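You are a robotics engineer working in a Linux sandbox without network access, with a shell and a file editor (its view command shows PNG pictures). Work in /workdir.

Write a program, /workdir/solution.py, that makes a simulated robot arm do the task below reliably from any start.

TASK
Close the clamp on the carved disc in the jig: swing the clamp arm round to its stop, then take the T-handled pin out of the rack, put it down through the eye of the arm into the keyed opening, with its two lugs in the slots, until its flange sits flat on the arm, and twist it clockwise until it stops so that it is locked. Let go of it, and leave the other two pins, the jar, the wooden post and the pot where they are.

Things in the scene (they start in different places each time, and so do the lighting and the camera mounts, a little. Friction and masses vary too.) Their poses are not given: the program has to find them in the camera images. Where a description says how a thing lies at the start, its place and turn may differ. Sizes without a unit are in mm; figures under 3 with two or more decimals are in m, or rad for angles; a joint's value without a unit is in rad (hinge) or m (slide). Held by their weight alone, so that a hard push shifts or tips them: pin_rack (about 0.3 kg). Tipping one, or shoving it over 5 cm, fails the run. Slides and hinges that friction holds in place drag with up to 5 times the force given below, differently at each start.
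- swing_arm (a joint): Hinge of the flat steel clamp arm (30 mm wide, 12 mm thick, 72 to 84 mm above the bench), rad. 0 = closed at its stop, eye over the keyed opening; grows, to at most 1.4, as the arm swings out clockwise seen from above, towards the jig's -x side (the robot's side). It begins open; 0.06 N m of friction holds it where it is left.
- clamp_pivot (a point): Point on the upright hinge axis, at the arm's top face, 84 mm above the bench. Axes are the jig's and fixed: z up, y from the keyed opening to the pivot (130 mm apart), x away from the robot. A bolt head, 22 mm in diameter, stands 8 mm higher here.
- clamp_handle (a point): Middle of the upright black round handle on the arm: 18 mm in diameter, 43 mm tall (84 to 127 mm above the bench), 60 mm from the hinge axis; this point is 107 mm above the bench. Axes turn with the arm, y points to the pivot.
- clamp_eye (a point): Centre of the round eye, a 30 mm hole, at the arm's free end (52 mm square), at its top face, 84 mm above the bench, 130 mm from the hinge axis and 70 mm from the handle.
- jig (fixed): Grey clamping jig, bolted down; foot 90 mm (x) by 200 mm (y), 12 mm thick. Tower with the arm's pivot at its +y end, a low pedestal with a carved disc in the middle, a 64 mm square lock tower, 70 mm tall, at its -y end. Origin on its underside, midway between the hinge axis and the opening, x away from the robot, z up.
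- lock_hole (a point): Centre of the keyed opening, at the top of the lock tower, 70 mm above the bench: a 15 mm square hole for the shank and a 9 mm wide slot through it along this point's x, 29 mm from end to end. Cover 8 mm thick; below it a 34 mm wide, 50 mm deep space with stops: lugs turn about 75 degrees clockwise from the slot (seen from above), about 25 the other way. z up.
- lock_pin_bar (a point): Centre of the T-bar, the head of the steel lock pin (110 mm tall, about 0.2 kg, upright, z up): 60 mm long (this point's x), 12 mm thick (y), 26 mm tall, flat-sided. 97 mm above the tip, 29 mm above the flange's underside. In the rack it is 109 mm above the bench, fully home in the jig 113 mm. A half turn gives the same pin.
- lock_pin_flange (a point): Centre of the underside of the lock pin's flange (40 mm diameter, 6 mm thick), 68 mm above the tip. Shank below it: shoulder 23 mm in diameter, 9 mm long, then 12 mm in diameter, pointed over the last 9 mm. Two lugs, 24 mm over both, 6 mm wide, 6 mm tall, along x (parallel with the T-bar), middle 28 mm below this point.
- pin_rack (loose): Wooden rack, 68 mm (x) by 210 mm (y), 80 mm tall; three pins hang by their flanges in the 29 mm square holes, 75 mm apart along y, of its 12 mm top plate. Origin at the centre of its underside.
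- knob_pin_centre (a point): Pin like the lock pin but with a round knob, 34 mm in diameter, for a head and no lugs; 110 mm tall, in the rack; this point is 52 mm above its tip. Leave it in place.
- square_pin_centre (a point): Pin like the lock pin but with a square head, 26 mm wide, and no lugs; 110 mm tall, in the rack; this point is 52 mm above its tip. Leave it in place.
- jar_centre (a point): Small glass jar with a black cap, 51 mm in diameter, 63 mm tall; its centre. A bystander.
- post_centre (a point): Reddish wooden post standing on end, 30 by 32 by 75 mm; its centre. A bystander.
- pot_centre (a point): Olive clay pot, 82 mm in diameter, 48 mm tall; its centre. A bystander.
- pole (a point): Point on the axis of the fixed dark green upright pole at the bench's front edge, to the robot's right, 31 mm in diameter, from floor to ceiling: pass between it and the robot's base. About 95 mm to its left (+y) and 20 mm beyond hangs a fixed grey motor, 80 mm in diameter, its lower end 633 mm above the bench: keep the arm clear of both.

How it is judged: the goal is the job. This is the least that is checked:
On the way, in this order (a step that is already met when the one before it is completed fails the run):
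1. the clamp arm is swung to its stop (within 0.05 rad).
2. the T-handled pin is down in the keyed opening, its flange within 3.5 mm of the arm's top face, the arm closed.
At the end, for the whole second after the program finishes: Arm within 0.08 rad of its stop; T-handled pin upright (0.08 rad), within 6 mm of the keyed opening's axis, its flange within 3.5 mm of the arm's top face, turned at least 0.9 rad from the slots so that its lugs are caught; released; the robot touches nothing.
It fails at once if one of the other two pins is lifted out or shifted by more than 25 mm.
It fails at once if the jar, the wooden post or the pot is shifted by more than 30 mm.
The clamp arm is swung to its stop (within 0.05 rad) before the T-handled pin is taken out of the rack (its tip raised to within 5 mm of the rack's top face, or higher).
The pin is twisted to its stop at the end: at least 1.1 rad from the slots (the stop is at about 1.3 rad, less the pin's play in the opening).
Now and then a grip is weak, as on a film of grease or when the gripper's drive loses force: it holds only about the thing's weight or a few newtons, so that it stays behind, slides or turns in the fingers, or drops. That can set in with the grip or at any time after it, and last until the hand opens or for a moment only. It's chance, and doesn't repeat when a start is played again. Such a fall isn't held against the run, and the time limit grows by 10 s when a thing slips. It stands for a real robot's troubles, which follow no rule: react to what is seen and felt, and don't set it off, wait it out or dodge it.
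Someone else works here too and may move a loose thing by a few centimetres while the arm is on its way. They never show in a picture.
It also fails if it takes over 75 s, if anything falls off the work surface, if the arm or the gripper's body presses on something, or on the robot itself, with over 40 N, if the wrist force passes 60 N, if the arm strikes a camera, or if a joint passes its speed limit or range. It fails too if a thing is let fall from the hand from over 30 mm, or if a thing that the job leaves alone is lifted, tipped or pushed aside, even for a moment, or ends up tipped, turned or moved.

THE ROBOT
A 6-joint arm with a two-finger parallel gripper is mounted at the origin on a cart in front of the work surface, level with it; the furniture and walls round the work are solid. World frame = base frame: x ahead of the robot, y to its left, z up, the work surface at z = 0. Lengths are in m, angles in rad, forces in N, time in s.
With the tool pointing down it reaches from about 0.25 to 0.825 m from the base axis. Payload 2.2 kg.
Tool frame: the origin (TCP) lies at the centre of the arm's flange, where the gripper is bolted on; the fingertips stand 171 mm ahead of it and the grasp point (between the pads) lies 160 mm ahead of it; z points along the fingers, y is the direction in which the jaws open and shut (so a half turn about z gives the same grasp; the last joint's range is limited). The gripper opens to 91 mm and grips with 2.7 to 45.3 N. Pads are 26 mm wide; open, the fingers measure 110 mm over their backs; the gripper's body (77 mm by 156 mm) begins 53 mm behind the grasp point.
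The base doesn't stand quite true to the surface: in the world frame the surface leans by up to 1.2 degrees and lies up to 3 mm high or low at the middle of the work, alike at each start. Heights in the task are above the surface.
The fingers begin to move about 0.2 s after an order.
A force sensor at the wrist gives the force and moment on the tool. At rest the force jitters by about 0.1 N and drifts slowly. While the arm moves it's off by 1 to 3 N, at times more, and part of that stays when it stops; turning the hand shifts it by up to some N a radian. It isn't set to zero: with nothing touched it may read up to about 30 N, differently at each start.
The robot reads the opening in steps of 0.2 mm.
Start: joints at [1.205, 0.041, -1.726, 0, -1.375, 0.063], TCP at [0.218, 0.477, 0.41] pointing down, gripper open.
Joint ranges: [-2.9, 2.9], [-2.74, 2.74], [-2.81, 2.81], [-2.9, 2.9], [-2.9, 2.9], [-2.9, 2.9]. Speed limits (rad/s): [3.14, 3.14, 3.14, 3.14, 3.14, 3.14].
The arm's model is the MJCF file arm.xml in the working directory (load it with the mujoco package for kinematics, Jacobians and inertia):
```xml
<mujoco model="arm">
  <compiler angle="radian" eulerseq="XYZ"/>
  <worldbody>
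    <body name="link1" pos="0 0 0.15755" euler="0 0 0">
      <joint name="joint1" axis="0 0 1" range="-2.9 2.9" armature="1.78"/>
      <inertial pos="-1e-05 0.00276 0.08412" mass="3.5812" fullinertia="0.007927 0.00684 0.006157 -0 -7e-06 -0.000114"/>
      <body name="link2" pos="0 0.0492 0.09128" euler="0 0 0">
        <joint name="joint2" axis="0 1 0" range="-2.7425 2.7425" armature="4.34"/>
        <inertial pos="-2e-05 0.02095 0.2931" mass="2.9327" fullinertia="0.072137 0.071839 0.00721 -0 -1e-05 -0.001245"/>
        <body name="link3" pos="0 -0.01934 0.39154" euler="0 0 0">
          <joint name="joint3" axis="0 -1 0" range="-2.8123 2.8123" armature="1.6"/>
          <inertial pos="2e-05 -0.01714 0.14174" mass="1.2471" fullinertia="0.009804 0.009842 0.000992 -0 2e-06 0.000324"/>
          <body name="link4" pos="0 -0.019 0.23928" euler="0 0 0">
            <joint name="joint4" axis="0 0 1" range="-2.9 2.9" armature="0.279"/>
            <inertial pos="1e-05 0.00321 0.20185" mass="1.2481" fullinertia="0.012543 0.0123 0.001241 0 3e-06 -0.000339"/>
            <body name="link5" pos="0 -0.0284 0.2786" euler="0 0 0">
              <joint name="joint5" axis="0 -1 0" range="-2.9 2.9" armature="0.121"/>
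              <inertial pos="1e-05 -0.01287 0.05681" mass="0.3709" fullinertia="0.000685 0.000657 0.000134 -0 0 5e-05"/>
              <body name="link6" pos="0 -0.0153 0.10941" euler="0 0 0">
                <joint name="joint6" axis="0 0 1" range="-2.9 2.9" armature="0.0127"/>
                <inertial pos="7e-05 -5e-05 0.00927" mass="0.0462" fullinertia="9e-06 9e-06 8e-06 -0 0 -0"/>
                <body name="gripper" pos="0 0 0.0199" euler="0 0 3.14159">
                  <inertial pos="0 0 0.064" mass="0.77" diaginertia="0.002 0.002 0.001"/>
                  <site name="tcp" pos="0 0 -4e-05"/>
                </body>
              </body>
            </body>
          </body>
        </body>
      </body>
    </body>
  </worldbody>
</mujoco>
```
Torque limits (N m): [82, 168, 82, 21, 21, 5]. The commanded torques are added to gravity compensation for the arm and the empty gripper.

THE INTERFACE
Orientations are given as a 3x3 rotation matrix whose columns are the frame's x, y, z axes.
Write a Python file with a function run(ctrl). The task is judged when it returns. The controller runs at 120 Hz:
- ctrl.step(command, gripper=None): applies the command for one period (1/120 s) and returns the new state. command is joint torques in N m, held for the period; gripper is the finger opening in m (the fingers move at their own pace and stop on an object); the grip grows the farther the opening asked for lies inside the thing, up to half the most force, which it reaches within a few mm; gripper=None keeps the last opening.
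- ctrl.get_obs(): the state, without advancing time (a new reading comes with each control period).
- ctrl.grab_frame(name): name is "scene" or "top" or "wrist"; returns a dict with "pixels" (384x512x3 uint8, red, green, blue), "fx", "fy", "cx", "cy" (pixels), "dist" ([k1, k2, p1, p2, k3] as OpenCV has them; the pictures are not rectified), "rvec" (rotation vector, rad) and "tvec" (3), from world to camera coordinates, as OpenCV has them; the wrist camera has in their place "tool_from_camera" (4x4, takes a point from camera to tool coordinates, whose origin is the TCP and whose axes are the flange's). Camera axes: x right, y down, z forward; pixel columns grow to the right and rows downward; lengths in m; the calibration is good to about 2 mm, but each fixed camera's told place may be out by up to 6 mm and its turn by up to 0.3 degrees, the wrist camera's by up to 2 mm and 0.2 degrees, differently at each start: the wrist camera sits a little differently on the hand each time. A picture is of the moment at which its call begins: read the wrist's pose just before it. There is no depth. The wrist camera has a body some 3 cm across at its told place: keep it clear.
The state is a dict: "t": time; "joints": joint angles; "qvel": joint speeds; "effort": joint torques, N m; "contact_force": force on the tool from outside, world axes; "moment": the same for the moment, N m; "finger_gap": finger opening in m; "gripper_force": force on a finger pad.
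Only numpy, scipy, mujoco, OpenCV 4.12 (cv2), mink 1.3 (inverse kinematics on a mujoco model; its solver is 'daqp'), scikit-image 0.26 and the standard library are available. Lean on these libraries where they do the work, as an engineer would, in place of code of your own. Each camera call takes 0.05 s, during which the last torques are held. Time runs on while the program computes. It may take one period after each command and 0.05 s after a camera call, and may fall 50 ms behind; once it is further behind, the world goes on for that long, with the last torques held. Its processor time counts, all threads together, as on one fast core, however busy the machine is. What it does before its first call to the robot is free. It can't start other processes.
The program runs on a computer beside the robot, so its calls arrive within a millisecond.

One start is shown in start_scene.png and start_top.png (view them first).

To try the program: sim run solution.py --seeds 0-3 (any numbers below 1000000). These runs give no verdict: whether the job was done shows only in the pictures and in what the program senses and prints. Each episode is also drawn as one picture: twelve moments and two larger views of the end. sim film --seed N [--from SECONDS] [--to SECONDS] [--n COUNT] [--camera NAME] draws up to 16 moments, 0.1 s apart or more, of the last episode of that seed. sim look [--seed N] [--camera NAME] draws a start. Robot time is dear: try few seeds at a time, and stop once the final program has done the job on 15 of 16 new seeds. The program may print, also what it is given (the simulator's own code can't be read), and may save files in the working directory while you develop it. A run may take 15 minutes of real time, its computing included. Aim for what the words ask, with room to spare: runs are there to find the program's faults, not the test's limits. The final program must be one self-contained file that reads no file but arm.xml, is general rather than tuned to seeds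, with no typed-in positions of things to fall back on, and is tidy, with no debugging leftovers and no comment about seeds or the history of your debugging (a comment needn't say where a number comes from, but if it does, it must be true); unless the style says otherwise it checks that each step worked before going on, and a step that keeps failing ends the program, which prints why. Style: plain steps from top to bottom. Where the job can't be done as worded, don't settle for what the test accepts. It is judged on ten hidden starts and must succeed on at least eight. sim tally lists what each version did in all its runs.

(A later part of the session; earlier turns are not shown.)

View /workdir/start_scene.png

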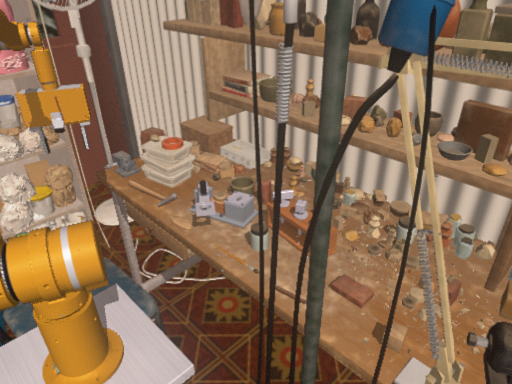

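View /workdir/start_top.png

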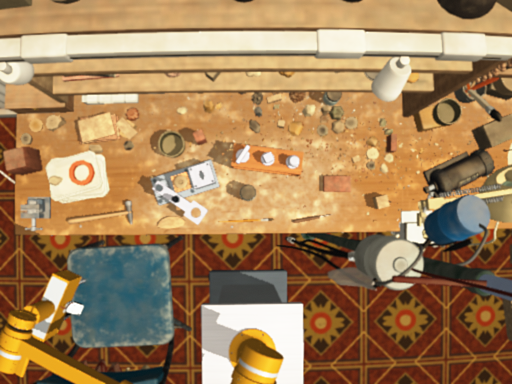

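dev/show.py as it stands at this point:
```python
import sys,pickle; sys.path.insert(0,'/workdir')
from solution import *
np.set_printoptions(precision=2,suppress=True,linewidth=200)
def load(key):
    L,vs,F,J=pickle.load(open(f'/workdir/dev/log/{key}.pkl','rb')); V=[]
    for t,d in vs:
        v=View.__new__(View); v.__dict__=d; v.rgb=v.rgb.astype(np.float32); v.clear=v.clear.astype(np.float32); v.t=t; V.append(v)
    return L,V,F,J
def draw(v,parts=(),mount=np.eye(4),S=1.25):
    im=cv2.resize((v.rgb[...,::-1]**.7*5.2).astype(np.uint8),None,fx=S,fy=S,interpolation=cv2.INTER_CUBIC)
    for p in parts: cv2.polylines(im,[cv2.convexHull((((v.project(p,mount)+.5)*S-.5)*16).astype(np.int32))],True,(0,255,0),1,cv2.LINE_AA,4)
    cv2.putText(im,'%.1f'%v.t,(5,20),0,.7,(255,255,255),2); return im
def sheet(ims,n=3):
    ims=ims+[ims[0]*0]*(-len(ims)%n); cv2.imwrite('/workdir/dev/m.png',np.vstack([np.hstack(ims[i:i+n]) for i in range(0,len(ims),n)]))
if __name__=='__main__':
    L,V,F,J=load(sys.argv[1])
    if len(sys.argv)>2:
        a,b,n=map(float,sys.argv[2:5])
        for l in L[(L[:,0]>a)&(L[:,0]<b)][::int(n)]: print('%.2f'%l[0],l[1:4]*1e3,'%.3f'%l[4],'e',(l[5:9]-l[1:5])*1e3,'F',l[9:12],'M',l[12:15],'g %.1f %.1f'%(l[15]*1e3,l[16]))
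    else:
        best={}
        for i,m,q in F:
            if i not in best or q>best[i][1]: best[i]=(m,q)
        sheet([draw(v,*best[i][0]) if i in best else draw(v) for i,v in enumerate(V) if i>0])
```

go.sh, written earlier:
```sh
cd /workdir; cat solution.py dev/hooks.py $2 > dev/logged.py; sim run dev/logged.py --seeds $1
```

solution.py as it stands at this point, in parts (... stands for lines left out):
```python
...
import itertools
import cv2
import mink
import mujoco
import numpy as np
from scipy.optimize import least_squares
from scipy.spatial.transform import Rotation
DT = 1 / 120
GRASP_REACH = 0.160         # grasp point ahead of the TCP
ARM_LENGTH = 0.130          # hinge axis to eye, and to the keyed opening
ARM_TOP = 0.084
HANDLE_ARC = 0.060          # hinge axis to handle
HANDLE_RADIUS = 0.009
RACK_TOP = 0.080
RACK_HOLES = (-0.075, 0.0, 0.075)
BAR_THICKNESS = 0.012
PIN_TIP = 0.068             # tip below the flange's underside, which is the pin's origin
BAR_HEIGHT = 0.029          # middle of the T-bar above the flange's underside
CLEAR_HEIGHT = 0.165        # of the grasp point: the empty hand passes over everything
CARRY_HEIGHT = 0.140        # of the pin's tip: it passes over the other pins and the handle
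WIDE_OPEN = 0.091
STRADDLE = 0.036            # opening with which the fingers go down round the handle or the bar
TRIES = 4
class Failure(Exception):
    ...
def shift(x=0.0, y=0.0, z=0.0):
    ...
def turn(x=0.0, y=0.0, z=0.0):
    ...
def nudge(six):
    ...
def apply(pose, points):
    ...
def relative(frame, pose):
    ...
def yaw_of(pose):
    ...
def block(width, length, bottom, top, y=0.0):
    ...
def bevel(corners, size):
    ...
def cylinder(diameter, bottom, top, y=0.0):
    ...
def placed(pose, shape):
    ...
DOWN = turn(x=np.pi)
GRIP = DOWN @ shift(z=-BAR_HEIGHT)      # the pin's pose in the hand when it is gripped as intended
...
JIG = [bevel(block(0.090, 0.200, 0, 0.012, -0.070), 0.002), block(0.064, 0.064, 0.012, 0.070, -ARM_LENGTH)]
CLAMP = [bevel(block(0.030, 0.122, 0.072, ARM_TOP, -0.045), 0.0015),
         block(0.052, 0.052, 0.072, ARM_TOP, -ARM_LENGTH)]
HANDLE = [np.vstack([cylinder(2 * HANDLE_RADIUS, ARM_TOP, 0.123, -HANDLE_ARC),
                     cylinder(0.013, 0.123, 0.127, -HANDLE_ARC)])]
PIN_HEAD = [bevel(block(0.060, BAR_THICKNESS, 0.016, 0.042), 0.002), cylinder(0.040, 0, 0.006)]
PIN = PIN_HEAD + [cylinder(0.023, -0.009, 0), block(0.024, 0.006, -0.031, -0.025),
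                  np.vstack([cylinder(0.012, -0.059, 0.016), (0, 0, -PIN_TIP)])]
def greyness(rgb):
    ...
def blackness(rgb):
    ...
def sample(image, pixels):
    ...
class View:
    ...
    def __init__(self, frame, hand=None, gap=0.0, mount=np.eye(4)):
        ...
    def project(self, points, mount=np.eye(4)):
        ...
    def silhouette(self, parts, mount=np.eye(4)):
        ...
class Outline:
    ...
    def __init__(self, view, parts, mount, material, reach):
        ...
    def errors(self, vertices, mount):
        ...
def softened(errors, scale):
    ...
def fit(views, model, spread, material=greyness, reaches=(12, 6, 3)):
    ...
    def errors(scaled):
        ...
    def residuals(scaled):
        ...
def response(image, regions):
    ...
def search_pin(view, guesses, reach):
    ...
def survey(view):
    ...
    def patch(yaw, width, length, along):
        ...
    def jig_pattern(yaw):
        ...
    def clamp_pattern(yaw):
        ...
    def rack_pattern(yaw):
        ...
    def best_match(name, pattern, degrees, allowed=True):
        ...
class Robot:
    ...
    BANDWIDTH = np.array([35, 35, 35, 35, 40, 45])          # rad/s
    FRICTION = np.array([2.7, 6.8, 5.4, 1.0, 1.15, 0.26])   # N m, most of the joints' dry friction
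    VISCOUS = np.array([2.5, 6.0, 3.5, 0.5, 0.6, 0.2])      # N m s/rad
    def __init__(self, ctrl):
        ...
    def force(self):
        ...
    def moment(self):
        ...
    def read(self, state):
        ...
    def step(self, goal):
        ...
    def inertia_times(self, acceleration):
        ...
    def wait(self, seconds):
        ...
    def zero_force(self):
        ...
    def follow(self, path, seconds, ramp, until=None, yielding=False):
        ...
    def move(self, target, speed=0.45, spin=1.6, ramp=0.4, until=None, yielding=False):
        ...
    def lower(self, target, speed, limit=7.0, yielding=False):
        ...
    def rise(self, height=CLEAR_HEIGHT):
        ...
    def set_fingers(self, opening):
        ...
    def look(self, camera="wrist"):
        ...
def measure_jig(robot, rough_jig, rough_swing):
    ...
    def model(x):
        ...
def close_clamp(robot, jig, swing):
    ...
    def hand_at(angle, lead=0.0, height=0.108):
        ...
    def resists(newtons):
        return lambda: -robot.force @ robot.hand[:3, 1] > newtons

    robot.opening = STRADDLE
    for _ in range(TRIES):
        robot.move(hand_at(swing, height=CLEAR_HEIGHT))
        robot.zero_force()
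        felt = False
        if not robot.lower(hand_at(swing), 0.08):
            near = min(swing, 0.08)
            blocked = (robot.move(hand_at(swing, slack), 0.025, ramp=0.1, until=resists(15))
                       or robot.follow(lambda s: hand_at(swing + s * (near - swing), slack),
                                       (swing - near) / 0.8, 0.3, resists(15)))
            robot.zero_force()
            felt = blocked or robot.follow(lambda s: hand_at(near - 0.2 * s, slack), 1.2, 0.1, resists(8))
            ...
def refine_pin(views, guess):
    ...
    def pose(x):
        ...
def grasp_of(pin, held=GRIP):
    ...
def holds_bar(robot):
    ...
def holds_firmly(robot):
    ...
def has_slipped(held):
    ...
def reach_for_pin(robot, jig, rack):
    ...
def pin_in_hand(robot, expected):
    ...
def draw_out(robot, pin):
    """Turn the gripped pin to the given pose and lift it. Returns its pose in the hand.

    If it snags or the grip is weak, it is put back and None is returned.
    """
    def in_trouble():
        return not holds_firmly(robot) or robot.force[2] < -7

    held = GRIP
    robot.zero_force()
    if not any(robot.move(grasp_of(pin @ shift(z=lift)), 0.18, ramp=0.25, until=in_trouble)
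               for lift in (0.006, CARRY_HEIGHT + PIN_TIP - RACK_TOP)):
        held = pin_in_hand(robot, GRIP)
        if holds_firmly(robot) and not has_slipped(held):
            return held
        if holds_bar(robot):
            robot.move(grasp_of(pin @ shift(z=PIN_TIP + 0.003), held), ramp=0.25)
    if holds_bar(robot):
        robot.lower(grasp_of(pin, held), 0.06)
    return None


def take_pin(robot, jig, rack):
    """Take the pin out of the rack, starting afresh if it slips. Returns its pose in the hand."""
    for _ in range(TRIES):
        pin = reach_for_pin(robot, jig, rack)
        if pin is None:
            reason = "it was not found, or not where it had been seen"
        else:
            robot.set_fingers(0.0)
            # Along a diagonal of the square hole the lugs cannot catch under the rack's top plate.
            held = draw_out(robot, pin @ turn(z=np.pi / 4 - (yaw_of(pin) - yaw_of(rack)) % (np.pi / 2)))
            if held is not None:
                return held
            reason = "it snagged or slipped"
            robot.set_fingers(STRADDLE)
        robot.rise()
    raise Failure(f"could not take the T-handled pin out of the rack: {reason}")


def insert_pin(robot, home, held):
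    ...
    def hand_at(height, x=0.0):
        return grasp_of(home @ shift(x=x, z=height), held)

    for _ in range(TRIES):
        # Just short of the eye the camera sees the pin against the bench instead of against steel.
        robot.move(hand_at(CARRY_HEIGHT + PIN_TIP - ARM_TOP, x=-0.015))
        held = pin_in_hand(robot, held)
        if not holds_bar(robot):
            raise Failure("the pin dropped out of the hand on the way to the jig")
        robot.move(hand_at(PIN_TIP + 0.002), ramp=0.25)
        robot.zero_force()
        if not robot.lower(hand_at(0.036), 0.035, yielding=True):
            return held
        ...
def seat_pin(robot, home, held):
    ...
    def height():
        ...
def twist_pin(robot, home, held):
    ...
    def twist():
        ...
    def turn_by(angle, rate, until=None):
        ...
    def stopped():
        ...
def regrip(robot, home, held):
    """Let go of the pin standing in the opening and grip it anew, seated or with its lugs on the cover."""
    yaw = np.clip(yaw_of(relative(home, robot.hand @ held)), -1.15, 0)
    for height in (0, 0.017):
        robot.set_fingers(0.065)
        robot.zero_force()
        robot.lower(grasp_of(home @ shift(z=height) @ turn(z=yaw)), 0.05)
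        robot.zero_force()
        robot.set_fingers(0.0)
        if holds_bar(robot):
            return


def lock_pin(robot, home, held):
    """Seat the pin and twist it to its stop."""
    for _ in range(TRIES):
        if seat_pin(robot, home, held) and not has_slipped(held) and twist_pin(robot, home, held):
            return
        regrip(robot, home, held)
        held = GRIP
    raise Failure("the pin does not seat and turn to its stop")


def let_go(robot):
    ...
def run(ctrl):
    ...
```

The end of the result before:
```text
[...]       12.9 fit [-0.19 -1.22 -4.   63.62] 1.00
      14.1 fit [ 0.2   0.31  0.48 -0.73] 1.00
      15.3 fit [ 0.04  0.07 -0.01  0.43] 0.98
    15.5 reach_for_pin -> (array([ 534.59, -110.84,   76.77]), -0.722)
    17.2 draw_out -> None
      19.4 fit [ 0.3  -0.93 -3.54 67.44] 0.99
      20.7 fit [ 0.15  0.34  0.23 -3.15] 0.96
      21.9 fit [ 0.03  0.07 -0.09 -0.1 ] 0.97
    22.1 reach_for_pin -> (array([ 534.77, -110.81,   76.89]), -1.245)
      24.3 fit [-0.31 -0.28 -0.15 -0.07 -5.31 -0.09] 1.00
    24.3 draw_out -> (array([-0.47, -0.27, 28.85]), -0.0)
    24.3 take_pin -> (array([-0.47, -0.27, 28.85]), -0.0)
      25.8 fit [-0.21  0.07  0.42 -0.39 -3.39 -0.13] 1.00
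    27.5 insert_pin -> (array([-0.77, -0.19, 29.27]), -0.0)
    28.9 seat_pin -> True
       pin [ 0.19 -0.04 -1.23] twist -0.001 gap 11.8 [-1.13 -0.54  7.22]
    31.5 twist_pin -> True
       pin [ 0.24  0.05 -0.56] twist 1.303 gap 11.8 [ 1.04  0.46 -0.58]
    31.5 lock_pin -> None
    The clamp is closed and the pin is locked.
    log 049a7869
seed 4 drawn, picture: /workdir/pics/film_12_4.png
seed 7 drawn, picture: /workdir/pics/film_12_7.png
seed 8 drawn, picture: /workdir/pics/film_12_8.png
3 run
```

```bash
cd /workdir/dev; python show.py 049a7869 15.9 18 4;  python show.py 049a7869 30.6 32.2 8; cat > fin.py <<'E'
# final pictures with the locked pin (1.3 rad) drawn at the best-fitting twist, from brightness edges
from show import *
ims=[]
for k in sys.argv[1:]:
    L,V,F,J=load(k); v=V[-1]; home=J[0]@shift(y=-.13,z=.083)
    g=cv2.GaussianBlur(np.log(v.rgb.mean(2)+5),(0,0),.8); best=(0,)
    u=np.linspace(-.026,.026,40)
    for a in np.arange(.6,1.6,.01):
      for dy in np.arange(-.003,.0031,.0005):
        P=home@turn(z=-a)@shift(y=dy); sc=0
        for y,z in ((.0057,.039),(-.0057,.039)):
            f=lambda e:sample(g,v.project(apply(P,np.c_[u,u*0+y+e,u*0+z]))[None])
            sc+=np.minimum(abs(f(.0007)-f(-.0007)),.06).mean()
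        if sc>best[0]: best=(sc,a,dy,P)
    print(k,'twist after release %.2f dy %.1f'%(best[1],best[2]*1e3))
    S=2.5; im=draw(v,S=S); c=v.project(apply(home,(0,0,.02)))
    for p in apply(best[3],[(x,y,.04) for x in(-.03,.03) for y in(-.006,.006)]): cv2.circle(im,tuple(((v.project(p)+.5)*S).astype(int).tolist()),2,(0,0,255),-1)
    im=cv2.copyMakeBorder(im,300,300,300,300,0); x,y=np.clip((c*S).astype(int),0,950)+300; im=im[y-200:y+200,x-200:x+200].copy()
    cv2.putText(im,'%s %.2f'%(k,best[1]),(5,20),0,.6,(0,255,255),2); ims.append(im)
sheet(ims,4)
E
python fin.py 0484474f 046a6e9e 048042cc 046c9a9a 04609e1a 03ff567a 0494edac 0401ccc8 049a7869; cd ..; sim tally
```

View /workdir/dev/m.png

View /workdir/pics/film_12_7.png

```text
15.91 [ 534.99 -110.86  105.86] -0.722 e [ 0.03 -0.01 -0.09 -0.51] F [-0.16 -0.18  0.2 ] M [ 0.   -0.01  0.01] g 19.5 0.0
15.94 [ 535.01 -110.83  105.92] -0.722 e [ 0.   -0.03 -0.15 -0.43] F [-0.16 -0.17  0.32] M [ 0.   -0.01  0.  ] g 15.8 0.0
15.97 [ 534.94 -110.89  105.88] -0.722 e [ 0.07  0.03 -0.12 -0.49] F [-0.58 -0.74  0.54] M [-0.08  0.07  0.01] g 12.2 0.7
16.01 [ 535.01 -110.84  105.91] -0.722 e [ 0.   -0.02 -0.14 -0.45] F [-0.11 -0.38  0.46] M [-0.01 -0.01  0.  ] g 11.8 22.6
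16.04 [ 535.02 -110.87  105.9 ] -0.722 e [ 0.    0.01 -0.13 -0.43] F [-0.08 -0.28  0.51] M [ 0.02 -0.04  0.01] g 11.8 22.6
16.07 [ 535.02 -110.88  105.88] -0.722 e [-0.01  0.02 -0.12 -0.39] F [-0.21 -0.23  1.18] M [ 0.03 -0.01  0.01] g 11.8 22.6
16.11 [ 535.02 -110.87  105.86] -0.722 e [-0.01  0.01 -0.1  -0.43] F [-0.56 -0.18  2.76] M [0.05 0.05 0.01] g 11.8 22.6
16.14 [ 535.03 -110.87  105.87] -0.722 e [-0.01  0.   -0.11 -0.47] F [-0.75 -0.19  3.44] M [0.06 0.09 0.02] g 11.8 22.6
16.18 [ 535.01 -110.82  105.87] -0.722 e [ 0.   -0.04 -0.1   0.03] F [0.01 0.06 0.07] M [0.01 0.01 0.01] g 11.8 22.6
16.21 [ 535.01 -110.81  105.83] -0.727 e [ 0.   -0.06 -0.02  1.19] F [ 0.3   0.28 -0.07] M [ 0.05 -0.03  0.02] g 11.8 22.6
16.24 [ 535.02 -110.83  105.84] -0.739 e [-0.   -0.03  0.1   1.68] F [ 0.38  0.17 -0.03] M [ 0.09 -0.07  0.02] g 11.8 22.6
16.27 [ 535.02 -110.83  105.86] -0.760 e [-0.   -0.03  0.32  1.69] F [ 0.31  0.66 -0.16] M [ 0.1  -0.07  0.02] g 11.8 22.6
16.31 [ 535.15 -110.87  105.88] -0.792 e [-0.12  0.01  0.67  1.85] F [ 0.05  0.33 -3.48] M [ 0.02 -0.07  0.02] g 11.8 22.6
16.34 [ 535.15 -110.86  106.09] -0.834 e [-0.12 -0.01  0.95  1.81] F [ 1.09  0.04 -5.48] M [-0.06 -0.1   0.01] g 11.8 22.6
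16.38 [ 535.02 -110.85  106.68] -0.883 e [ 0.02 -0.01  0.94  1.79] F [ 1.46  0.32 -5.57] M [-0.05 -0.11  0.01] g 11.8 22.6
16.41 [ 534.96 -110.87  107.4 ] -0.936 e [0.1  0.01 0.82 1.75] F [ 0.56 -0.08 -6.14] M [-0.05 -0.09  0.02] g 11.8 22.6
16.44 [ 534.95 -110.83  108.18] -0.989 e [ 0.11 -0.03  0.66  1.38] F [ 0.33  0.37 -6.26] M [-0.06 -0.1   0.02] g 11.8 22.6
16.48 [ 535.04 -110.82  109.02] -1.041 e [ 0.03 -0.05  0.43  1.08] F [ 0.47  1.35 -6.07] M [-0.06 -0.12  0.03] g 11.8 22.6
16.51 [ 535.08 -110.86  109.75] -1.094 e [-0.    0.    0.31  0.96] F [ 0.11  1.05 -5.9 ] M [-0.06 -0.12  0.03] g 11.8 22.6
16.54 [ 535.1  -110.83  110.4 ] -1.141 e [-0.01 -0.03  0.21  0.82] F [ 0.23  0.35 -5.84] M [-0.06 -0.11  0.02] g 11.8 22.6
16.57 [ 535.11 -110.83  110.9 ] -1.181 e [-0.01 -0.03  0.18  0.58] F [ 0.03 -0.76 -5.73] M [-0.06 -0.11  0.03] g 11.8 22.6
16.61 [ 535.08 -110.8   111.26] -1.210 e [ 0.02 -0.07  0.16  0.38] F [ 0.36 -0.38 -5.31] M [-0.06 -0.13  0.04] g 11.8 22.6
16.64 [ 535.07 -110.7   111.45] -1.228 e [ 0.04 -0.16  0.18  0.06] F [ 0.46  0.1  -5.6 ] M [-0.06 -0.12  0.03] g 11.8 22.6
16.68 [ 535.05 -110.69  111.5 ] -1.237 e [ 0.05 -0.17  0.23 -0.11] F [ 0.54  0.01 -5.6 ] M [-0.06 -0.14  0.04] g 11.8 22.6
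16.71 [ 535.03 -110.76  111.51] -1.239 e [ 0.08 -0.11  0.25 -0.2 ] F [ 0.61  0.18 -5.56] M [-0.06 -0.13  0.04] g 11.8 22.6
16.74 [ 535.07 -110.72  111.52] -1.239 e [ 0.04 -0.14  0.25 -0.26] F [ 0.79  0.05 -5.44] M [-0.07 -0.12  0.04] g 11.8 22.6
16.77 [ 535.04 -110.68  111.68] -1.239 e [ 0.07 -0.19  0.37 -0.33] F [ 0.7   0.25 -6.33] M [-0.07 -0.13  0.05] g 11.8 22.6
16.81 [ 535.17 -110.69  113.  ] -1.239 e [-0.04 -0.17  0.06 -0.27] F [ 0.69  0.18 -5.83] M [-0.07 -0.13  0.05] g 11.8 22.6
16.84 [ 535.22 -110.73  115.21] -1.239 e [-0.07 -0.13 -0.06 -0.22] F [ 0.81 -0.1  -6.54] M [-0.07 -0.13  0.05] g 11.8 22.6
16.88 [ 535.38 -110.76  118.43] -1.239 e [-0.19 -0.11 -0.9  -0.33] F [-1.46  0.63 -3.61] M [0.01 0.18 0.05] g 11.8 22.6
16.91 [ 534.91 -110.79  117.08] -1.239 e [ 0.28 -0.08  0.22 -0.41] F [ 1.8   0.37 -5.24] M [-0.08 -0.26  0.06] g 11.8 22.6
16.94 [ 535.03 -110.82  116.68] -1.239 e [ 0.14 -0.05 -0.34 -0.5 ] F [ 0.62  0.5  -4.83] M [-0.06 -0.11  0.05] g 11.8 22.6
16.98 [ 535.02 -110.83  115.22] -1.239 e [ 0.13 -0.03 -0.59 -0.39] F [ 1.09  0.35 -4.41] M [-0.08 -0.16  0.05] g 11.8 22.6
17.01 [ 534.94 -110.81  113.22] -1.239 e [ 0.17 -0.06 -0.57 -0.44] F [ 0.72  0.2  -5.12] M [-0.05 -0.12  0.05] g 11.8 22.6
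17.04 [ 534.98 -110.81  111.19] -1.239 e [ 0.1  -0.06 -0.54 -0.45] F [ 0.65 -0.05 -4.74] M [-0.08 -0.13  0.05] g 11.8 22.6
17.07 [ 534.99 -110.79  109.09] -1.239 e [ 0.06 -0.08 -0.43 -0.49] F [ 0.93  0.54 -4.68] M [-0.05 -0.14  0.04] g 11.8 22.6
17.11 [ 534.93 -110.78  107.19] -1.239 e [ 0.1  -0.08 -0.24 -0.56] F [ 0.66  0.66 -5.17] M [-0.07 -0.14  0.04] g 11.8 22.6
17.14 [ 534.9  -110.81  106.14] -1.239 e [ 0.12 -0.05 -0.15 -0.48] F [ 0.82  0.68 -5.93] M [-0.06 -0.12  0.05] g 11.8 22.6
17.18 [ 534.95 -110.85  105.98] -1.239 e [ 0.07 -0.01 -0.22 -0.38] F [ 0.74  0.5  -5.77] M [-0.05 -0.12  0.05] g 11.8 22.6
17.21 [ 535.01 -110.82  106.03] -1.239 e [ 0.   -0.04 -0.26 -0.47] F [ 0.77  0.3  -5.14] M [-0.07 -0.15  0.05] g 11.8 22.6
17.24 [ 534.91 -110.84  105.96] -1.239 e [ 0.11 -0.03 -0.19 -0.48] F [ 0.46  0.26 -5.37] M [-0.05 -0.11  0.05] g 11.8 22.6
17.27 [ 535.   -110.82  106.03] -1.239 e [ 0.02 -0.04 -0.26 -0.5 ] F [ 0.7   0.3  -5.21] M [-0.07 -0.14  0.06] g 11.8 22.6
17.31 [ 535.01 -110.8   106.03] -1.239 e [ 0.01 -0.06 -0.27 -0.47] F [ 0.58  0.2  -5.54] M [-0.06 -0.12  0.05] g 11.8 22.6
17.34 [ 535.   -110.8   106.01] -1.239 e [ 0.01 -0.06 -0.25 -0.49] F [ 0.73  0.23 -5.29] M [-0.06 -0.13  0.05] g 11.8 22.6
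17.38 [ 535.   -110.84  105.99] -1.239 e [ 0.02 -0.02 -0.23 -0.49] F [ 0.68  0.26 -5.53] M [-0.06 -0.12  0.04] g 11.8 22.6
17.41 [ 535.05 -110.81  106.07] -1.239 e [-0.03 -0.05 -0.31 -0.56] F [ 0.9   0.34 -3.76] M [-0.06 -0.13  0.04] g 12.7 0.0
17.44 [ 535.02 -110.8   106.05] -1.239 e [-0.01 -0.06 -0.28 -0.51] F [ 0.84  0.2  -3.33] M [-0.06 -0.12  0.05] g 14.9 0.0
17.48 [ 535.04 -110.85  106.08] -1.239 e [-0.02 -0.01 -0.32 -0.43] F [ 0.72 -0.02 -3.4 ] M [-0.07 -0.13  0.05] g 18.0 0.0
17.51 [ 535.03 -110.86  106.08] -1.239 e [-0.01 -0.   -0.32 -0.53] F [ 0.64  0.01 -3.4 ] M [-0.07 -0.13  0.04] g 21.3 0.0
17.54 [ 535.03 -110.82  106.08] -1.239 e [-0.01 -0.04 -0.31 -0.52] F [ 0.64  0.11 -3.37] M [-0.06 -0.13  0.05] g 24.8 0.0
17.57 [ 535.05 -110.85  106.1 ] -1.239 e [-0.04 -0.01 -0.34 -0.47] F [ 0.57  0.13 -3.43] M [-0.06 -0.14  0.05] g 28.4 0.0
17.61 [ 535.02 -110.85  106.04] -1.239 e [-0.   -0.01 -0.28 -0.4 ] F [ 0.65  0.15 -3.33] M [-0.07 -0.13  0.05] g 32.0 0.0
17.64 [ 535.02 -110.84  106.07] -1.239 e [-0.01 -0.02 -0.31 -0.53] F [ 0.63  0.16 -3.43] M [-0.07 -0.12  0.05] g 34.0 0.0
17.68 [ 535.05 -110.83  106.1 ] -1.239 e [-0.04 -0.03 -0.34 -0.54] F [ 0.64  0.27 -3.33] M [-0.06 -0.13  0.04] g 34.9 0.0
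17.71 [ 535.   -110.86  106.07] -1.239 e [ 0.01 -0.   -0.3  -0.43] F [ 0.62  0.26 -3.36] M [-0.07 -0.13  0.05] g 35.5 0.0
17.74 [ 535.03 -110.84  106.09] -1.239 e [-0.02 -0.02 -0.33 -0.49] F [ 0.67  0.26 -3.43] M [-0.07 -0.12  0.05] g 35.7 0.0
17.77 [ 535.05 -110.88  106.09] -1.239 e [-0.03  0.01 -0.33 -0.45] F [ 0.65  0.25 -3.42] M [-0.07 -0.13  0.05] g 35.9 0.0
17.81 [ 535.03 -110.84  106.04] -1.239 e [-0.01 -0.02 -0.21 -0.47] F [ 0.6   0.24 -3.4 ] M [-0.08 -0.12  0.05] g 35.9 0.0
17.84 [ 535.04 -110.8   106.11] -1.239 e [-0.02 -0.06  0.17 -0.55] F [ 0.68  0.27 -3.55] M [-0.07 -0.13  0.04] g 36.0 0.0
17.88 [ 535.11 -110.84  106.54] -1.239 e [-0.09 -0.02  0.93 -0.44] F [ 0.23  0.66 -4.49] M [-0.07 -0.11  0.05] g 36.0 0.0
17.91 [ 535.28 -110.88  108.35] -1.239 e [-0.26  0.02  1.29 -0.43] F [-0.34  0.32 -4.91] M [-0.07 -0.13  0.04] g 36.0 0.0
17.94 [ 535.36 -110.9   111.77] -1.239 e [-0.34  0.04  1.16 -0.45] F [ 0.36 -0.5  -4.37] M [-0.07 -0.13  0.05] g 36.0 0.0
17.98 [ 535.32 -110.89  116.47] -1.239 e [-0.31  0.03  0.88 -0.56] F [ 1.01 -0.49 -4.4 ] M [-0.07 -0.13  0.04] g 36.0 0.0
30.61 [602.02 194.25 112.27] -0.896 e [-0.03 -0.05 -0.12  0.47] F [-0.1 -0.1 -0.2] M [ 0.06 -0.06  0.05] g 11.8 22.6
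30.68 [601.95 194.24 112.1 ] -0.916 e [ 0.03 -0.05  0.04  0.49] F [ 0.05 -0.1  -0.38] M [ 0.06 -0.07  0.05] g 11.8 22.6
30.74 [601.95 194.25 111.98] -0.936 e [ 0.02 -0.06  0.16  0.51] F [ 0.02  0.03 -0.62] M [ 0.06 -0.07  0.06] g 11.8 22.6
30.81 [601.89 194.35 111.88] -0.955 e [ 0.07 -0.16  0.27  0.33] F [-0.31  0.05 -0.64] M [ 0.06 -0.08  0.06] g 11.8 22.6
30.88 [601.99 194.37 111.95] -0.975 e [-0.04 -0.18  0.2   0.33] F [-0.32  0.23 -0.7 ] M [ 0.06 -0.07  0.05] g 11.8 22.6
30.94 [602.18 194.44 112.18] -0.995 e [-0.25 -0.25 -0.03  0.36] F [0.   0.2  0.03] M [ 0.06 -0.07  0.06] g 11.8 22.6
31.01 [602.13 194.24 112.15] -1.015 e [-0.21 -0.06 -0.   -0.2 ] F [ 0.27  0.43 -0.6 ] M [ 0.14 -0.24  0.08] g 11.8 22.6
31.07 [602.15 194.29 112.2 ] -1.034 e [-0.24 -0.1  -0.05 -1.37] F [ 0.73  0.53 -0.35] M [ 0.13 -0.28  0.11] g 11.8 22.6
31.14 [602.13 194.25 112.21] -1.051 e [-0.23 -0.07 -0.06 -3.43] F [ 1.    0.44 -0.5 ] M [ 0.15 -0.35  0.2 ] g 11.8 22.6
31.21 [602.13 194.26 112.22] -1.056 e [-0.23 -0.08 -0.07 -2.89] F [ 0.94  0.56 -0.6 ] M [ 0.18 -0.37  0.22] g 11.8 22.6
31.27 [602.15 194.27 112.21] -1.053 e [-0.24 -0.09 -0.06  1.81] F [ 0.89  0.44 -0.6 ] M [ 0.19 -0.37  0.19] g 11.8 22.6
31.34 [602.14 194.29 112.19] -1.042 e [-0.23 -0.1  -0.05  3.02] F [ 1.08  0.05 -0.7 ] M [ 0.2  -0.37  0.14] g 11.8 22.6
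31.41 [602.13 194.28 112.18] -1.034 e [-0.21 -0.09 -0.03  3.05] F [ 1.12  0.45 -0.65] M [ 0.2  -0.37  0.12] g 11.8 22.6
31.48 [602.13 194.26 112.2 ] -1.033 e [-0.21 -0.08 -0.06  2.67] F [ 1.04  0.49 -0.59] M [ 0.2  -0.37  0.11] g 11.8 22.6
31.54 [602.13 194.32 112.2 ] -1.033 e [-0.21 -0.14 -0.05  2.61] F [ 1.08  0.59 -0.6 ] M [ 0.2  -0.37  0.11] g 11.8 22.6
31.61 [602.14 194.3  112.22] -1.033 e [-0.22 -0.12 -0.07  2.75] F [ 1.04  0.55 -0.57] M [ 0.19 -0.37  0.11] g 11.8 22.6
31.68 [602.09 194.26 112.24] -1.033 e [-0.18 -0.08 -0.1   2.72] F [0.27 0.28 0.56] M [ 0.11 -0.2   0.09] g 12.4 0.1
31.74 [602.13 194.22 112.24] -1.033 e [-0.21 -0.04 -0.09  2.69] F [-0.06 -0.05  1.74] M [ 0.05 -0.08  0.06] g 17.1 0.0
31.81 [602.09 194.21 112.21] -1.033 e [-0.17 -0.03 -0.06  2.82] F [ 0.01 -0.06  1.69] M [ 0.05 -0.08  0.06] g 24.0 0.0
31.88 [602.12 194.22 112.28] -1.033 e [-0.2  -0.04 -0.14  2.79] F [-0.11 -0.15  1.75] M [ 0.05 -0.09  0.07] g 31.1 0.0
31.94 [602.12 194.25 112.26] -1.033 e [-0.2  -0.07 -0.11  2.74] F [-0.08 -0.18  1.7 ] M [ 0.05 -0.09  0.06] g 34.8 0.0
32.01 [602.13 194.2  112.29] -1.033 e [-0.21 -0.02 -0.14  2.79] F [-0.03 -0.13  1.67] M [ 0.04 -0.09  0.06] g 35.7 0.0
32.08 [601.94 194.17 112.28] -1.033 e [-0.02  0.02 -0.11  2.71] F [ 0.56 -0.02  1.68] M [ 0.06 -0.13  0.06] g 35.9 0.0
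32.14 [600.73 193.71 113.09] -1.033 e [1.19 0.48 0.24 2.78] F [-0.53 -0.24  0.75] M [ 0.03 -0.06  0.07] g 36.0 0.0
0484474f twist after release 1.23 dy -1.0
046a6e9e twist after release 1.28 dy 0.5
048042cc twist after release 1.30 dy 0.5
046c9a9a twist after release 1.28 dy -1.0
04609e1a twist after release 1.27 dy -1.0
03ff567a twist after release 1.17 dy -0.5
0494edac twist after release 1.25 dy 1.0
0401ccc8 twist after release 1.27 dy 1.0
049a7869 twist after release 1.24 dy 1.0
version 1, dev/probe0.py: 1 runs, on seeds 0; peak wrist force 0 N, highest fall 0 mm, largest shift of a thing to be left alone 0 mm
version 2, dev/probe1.py: 1 runs, on seeds 3; peak wrist force 1 N, highest fall 0 mm, largest shift of a thing to be left alone 0 mm
version 3, dev/logged.py: 1 runs, on seeds 0; peak wrist force 5 N, highest fall 0 mm, largest shift of a thing to be left alone 0 mm
version 4, dev/logged.py: 6 runs, on seeds 1-6; peak wrist force 14 N, highest fall 0 mm, largest shift of a thing to be left alone 0 mm
version 5, dev/logged.py: 3 runs, on seeds 4,7-8; peak wrist force 15 N, highest fall 0 mm, largest shift of a thing to be left alone 0 mm
The program as it stands hasn't run.
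```

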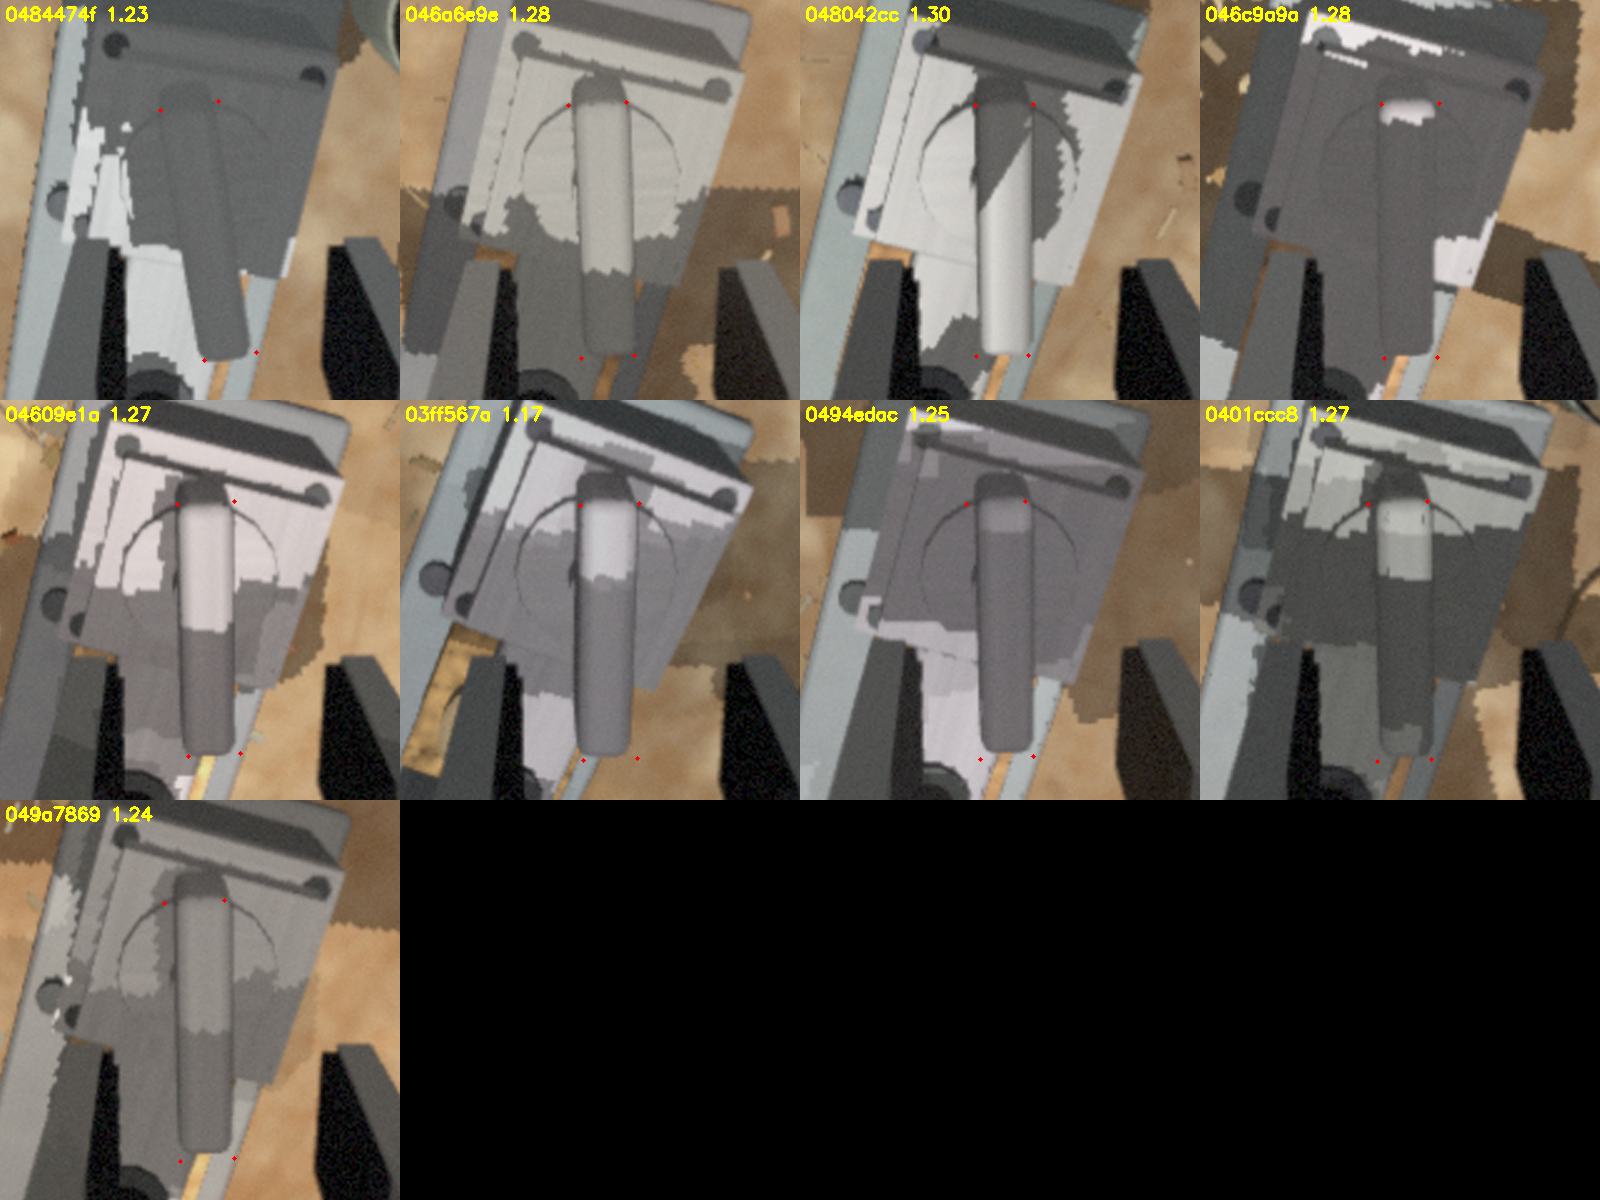

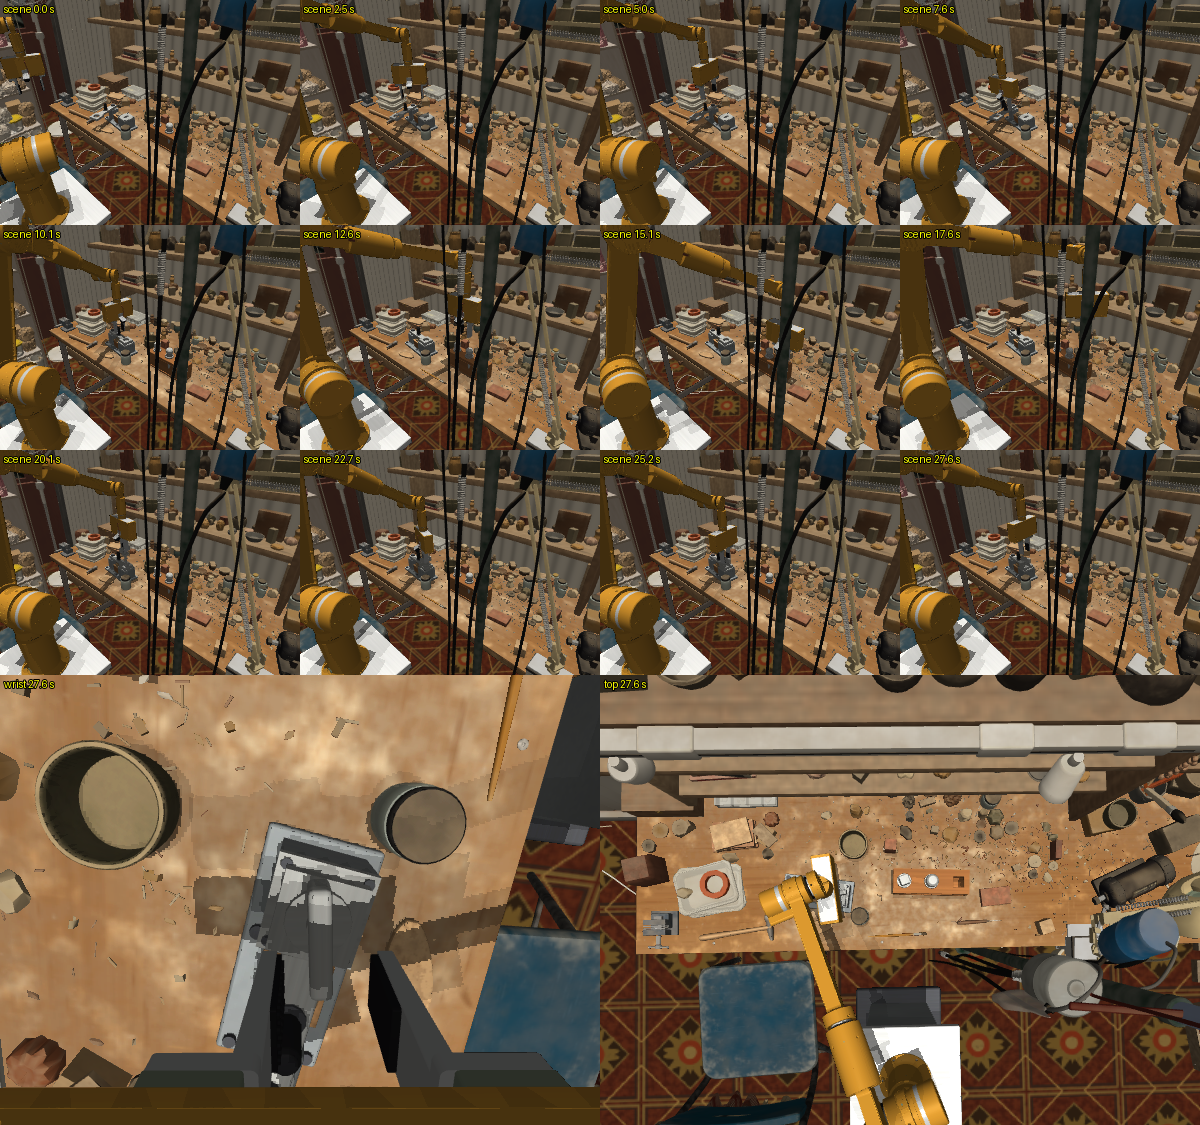

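```bash
cd /workdir; python - <<'E'
s=open('solution.py').read()
def rep(a,b):
    global s
    assert s.count(a)==1,a
    s=s.replace(a,b)
rep('''    held = GRIP
    robot.zero_force()
''','''    held = GRIP
''')
rep('''        else:
            robot.set_fingers(0.0)''','''        else:
            robot.zero_force()
            robot.set_fingers(0.0)''')
rep('''        if not robot.lower(hand_at(0.036), 0.035, yielding=True):
            return held''','''        blocked = robot.lower(hand_at(0.036), 0.035, yielding=True)
        if not blocked or not holds_bar(robot):     # a pin that slips out here falls into the opening
            return held''')
rep('''        if holds_bar(robot):
            return

''','''        if holds_bar(robot):
            return
    raise Failure("the pin is not standing in the keyed opening")

''')
rep("for height in (0, 0.017):","for height in (0, 0.017, 0):")
open('solution.py','w').write(s)
E
cat > dev/inj.py <<'E'

class _Shim:
    def __init__(s,c): s.c=c; s.until=0; s.done=set(); s.weak=False; s.get_obs=c.get_obs; s.grab_frame=c.grab_frame
    def step(s,tau,g):
        r=_R[0]; t=_T[0]
        if g==0 and _J and holds_bar(r):
            p=relative(_J[0]@shift(y=-.13,z=.113),r.hand)[:3,3]; over=np.hypot(*p[:2])<.01
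            for n,c in (('lift',not over and r.hand[2,3]>.130),('high',not over and r.hand[2,3]>.20),('hole',over and p[2]<.026),('weak',over)):
                if n in _FAULTS and n not in s.done and c:
                    s.done.add(n); print('%.1f INJECT'%t,n)
                    if n=='weak': s.weak=True
                    else: s.until=t+.25
        if g>0: s.weak=False
        return s.c.step(tau,.016 if t<s.until and g==0 else .0117 if s.weak else g)
_run2=run
def run(ctrl): _run2(_Shim(ctrl))
_look2=Robot.look
def _lk2(self,*a):
    v=_look2(self,*a)
    if 'moved' in _FAULTS and len(_V)==6: v.camera=shift(.025,.01)@v.camera; print('INJECT moved')
    return v
Robot.look=_lk2
_ins=insert_pin
def insert_pin(robot,home,held):
    return _ins(robot,home@shift(.002,-.002)@turn(z=.25) if 'yaw' in _FAULTS else home,held)
E
(echo "_FAULTS={'moved','weak','yaw'}"; cat dev/inj.py) > dev/i1.py; (echo "_FAULTS={'lift','hole'}"; cat dev/inj.py) > dev/i2.py
sh dev/go.sh 16 dev/i1.py; sh dev/go.sh 20 dev/i2.py
```

```text
seed 16: ran (36.22 s, 1.03 s of it while the program computed)
  peaks (forces smoothed over 0.04 s; joint_speed as a share of its limit): {'wrist_N': 9.59, 'joint_speed': 0.75}
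  printed:
      5.5 fit [ -0.32   3.52  -2.63   2.22  14.34  12.11 -12.74   0.1   -1.09  -0.41   0.23  -0.57  -0.22] 0.82
    5.5 measure_jig -> 
       jig [ 510.05 -117.47   -2.63] normal [ 14.06  -3.62 999.89] yaw -0.09 swing 0.96
      11.9 fit [5.07] 0.42
    11.9 close_clamp -> None
    INJECT moved
      13.2 fit [ -2.84  -2.43  -1.91 -60.83] 0.84
      14.3 fit [0.05 0.23 0.58 0.51] 0.01
    14.3 reach_for_pin -> None
      15.9 fit [  0.1   -1.23  -1.67 -61.01] 0.85
      17.1 fit [ 0.22  1.18  2.81 -1.65] 0.81
      18.2 fit [-0.01  0.03  0.02  0.38] 0.80
    18.4 reach_for_pin -> (array([591.32,  45.7 ,  77.94]), -0.062)
      20.7 fit [-0.16 -0.09 -0.85 -0.19 -4.82 -0.11] 0.98
    20.7 draw_out -> (array([-0.3 , -0.09, 28.15]), -0.0)
    20.7 take_pin -> (array([-0.3 , -0.09, 28.15]), -0.0)
      21.9 fit [-0.18 -0.08  1.21 -0.08  0.75 -0.16] 0.91
    22.1 INJECT weak
    23.6 insert_pin -> (array([-0.46, -0.17, 29.36]), -0.0)
    26.9 seat_pin -> True
       pin [ 2.03 -1.74 -0.65] twist -0.049 gap 12.0 [0.25 4.43 7.9 ]
    29.6 twist_pin -> False
       pin [ 0.96 -1.31 -0.08] twist 1.318 gap 12.0 [-4.08  2.71  2.92]
    31.8 regrip -> None
    31.9 seat_pin -> True
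       pin [ 0.71  0.05 -0.05] twist 1.150 gap 11.8 [-1.43  1.74  8.7 ]
    33.4 twist_pin -> True
       pin [-0.02 -0.04  0.21] twist 1.309 gap 11.8 [ 1.29  2.75 -3.75]
    33.4 lock_pin -> None
    The clamp is closed and the pin is locked.
    log 047e77c6
seed 16 drawn, picture: /workdir/pics/film_13_16.png
1 run
seed 20: ran (38.08 s, 0.92 s of it while the program computed)
  peaks (forces smoothed over 0.04 s; joint_speed as a share of its limit): {'wrist_N': 12.22, 'joint_speed': 0.73}
  printed:
      5.4 fit [  4.91   6.52  -2.32   7.76  10.24 -20.36 -19.23  -0.32  -0.36  -0.17  -0.13   0.63   0.22] 0.85
    5.4 measure_jig -> 
       jig [526.68 -45.31  -2.32] normal [ 10.43  -7.5  999.92] yaw 0.01 swing 0.96
      11.8 fit [3.36] 0.71
    11.8 close_clamp -> None
      13.4 fit [   1.11   -0.53   -0.5  -113.72] 1.00
      14.6 fit [ 0.11  0.27  0.57 -5.8 ] 1.00
      15.7 fit [-0.   -0.03 -0.1  -1.34] 1.00
    16.0 reach_for_pin -> (array([491.54, 115.2 ,  79.12]), -0.383)
    17.4 INJECT lift
    17.6 draw_out -> None
      19.9 fit [  0.91  -0.31  -0.79 -13.71] 1.00
      21.0 fit [ 0.01  0.39  0.91 -2.19] 1.00
      22.2 fit [ 0.02  0.   -0.03  0.16] 1.00
    22.4 reach_for_pin -> (array([489.67, 115.22,  79.25]), -0.801)
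      24.7 fit [-0.07  0.27 -0.74 -0.27 -6.86 -0.14] 1.00
    24.7 draw_out -> (array([-0.27,  0.28, 28.26]), -0.0)
    24.7 take_pin -> (array([-0.27,  0.28, 28.26]), -0.0)
      25.9 fit [-0.14 -0.16  0.18  0.08  1.34 -0.15] 1.00
    27.6 insert_pin -> (array([-0.37,  0.12, 28.44]), -0.0)
    28.0 INJECT hole
    30.5 seat_pin -> False
       pin [-0.03 -0.   10.83] twist 0.200 gap 11.8 [-1.38  0.97  7.38]
    32.7 regrip -> None
    32.8 seat_pin -> True
       pin [ 0.14 -0.05 -0.35] twist 0.199 gap 11.8 [-1.89  0.83  8.71]
    35.2 twist_pin -> True
       pin [ 0.08  0.11 -0.16] twist 1.312 gap 11.8 [-0.43  0.29  1.64]
    35.2 lock_pin -> None
    The clamp is closed and the pin is locked.
    log 041f135d
seed 20 drawn, picture: /workdir/pics/film_14_20.png
1 run
```

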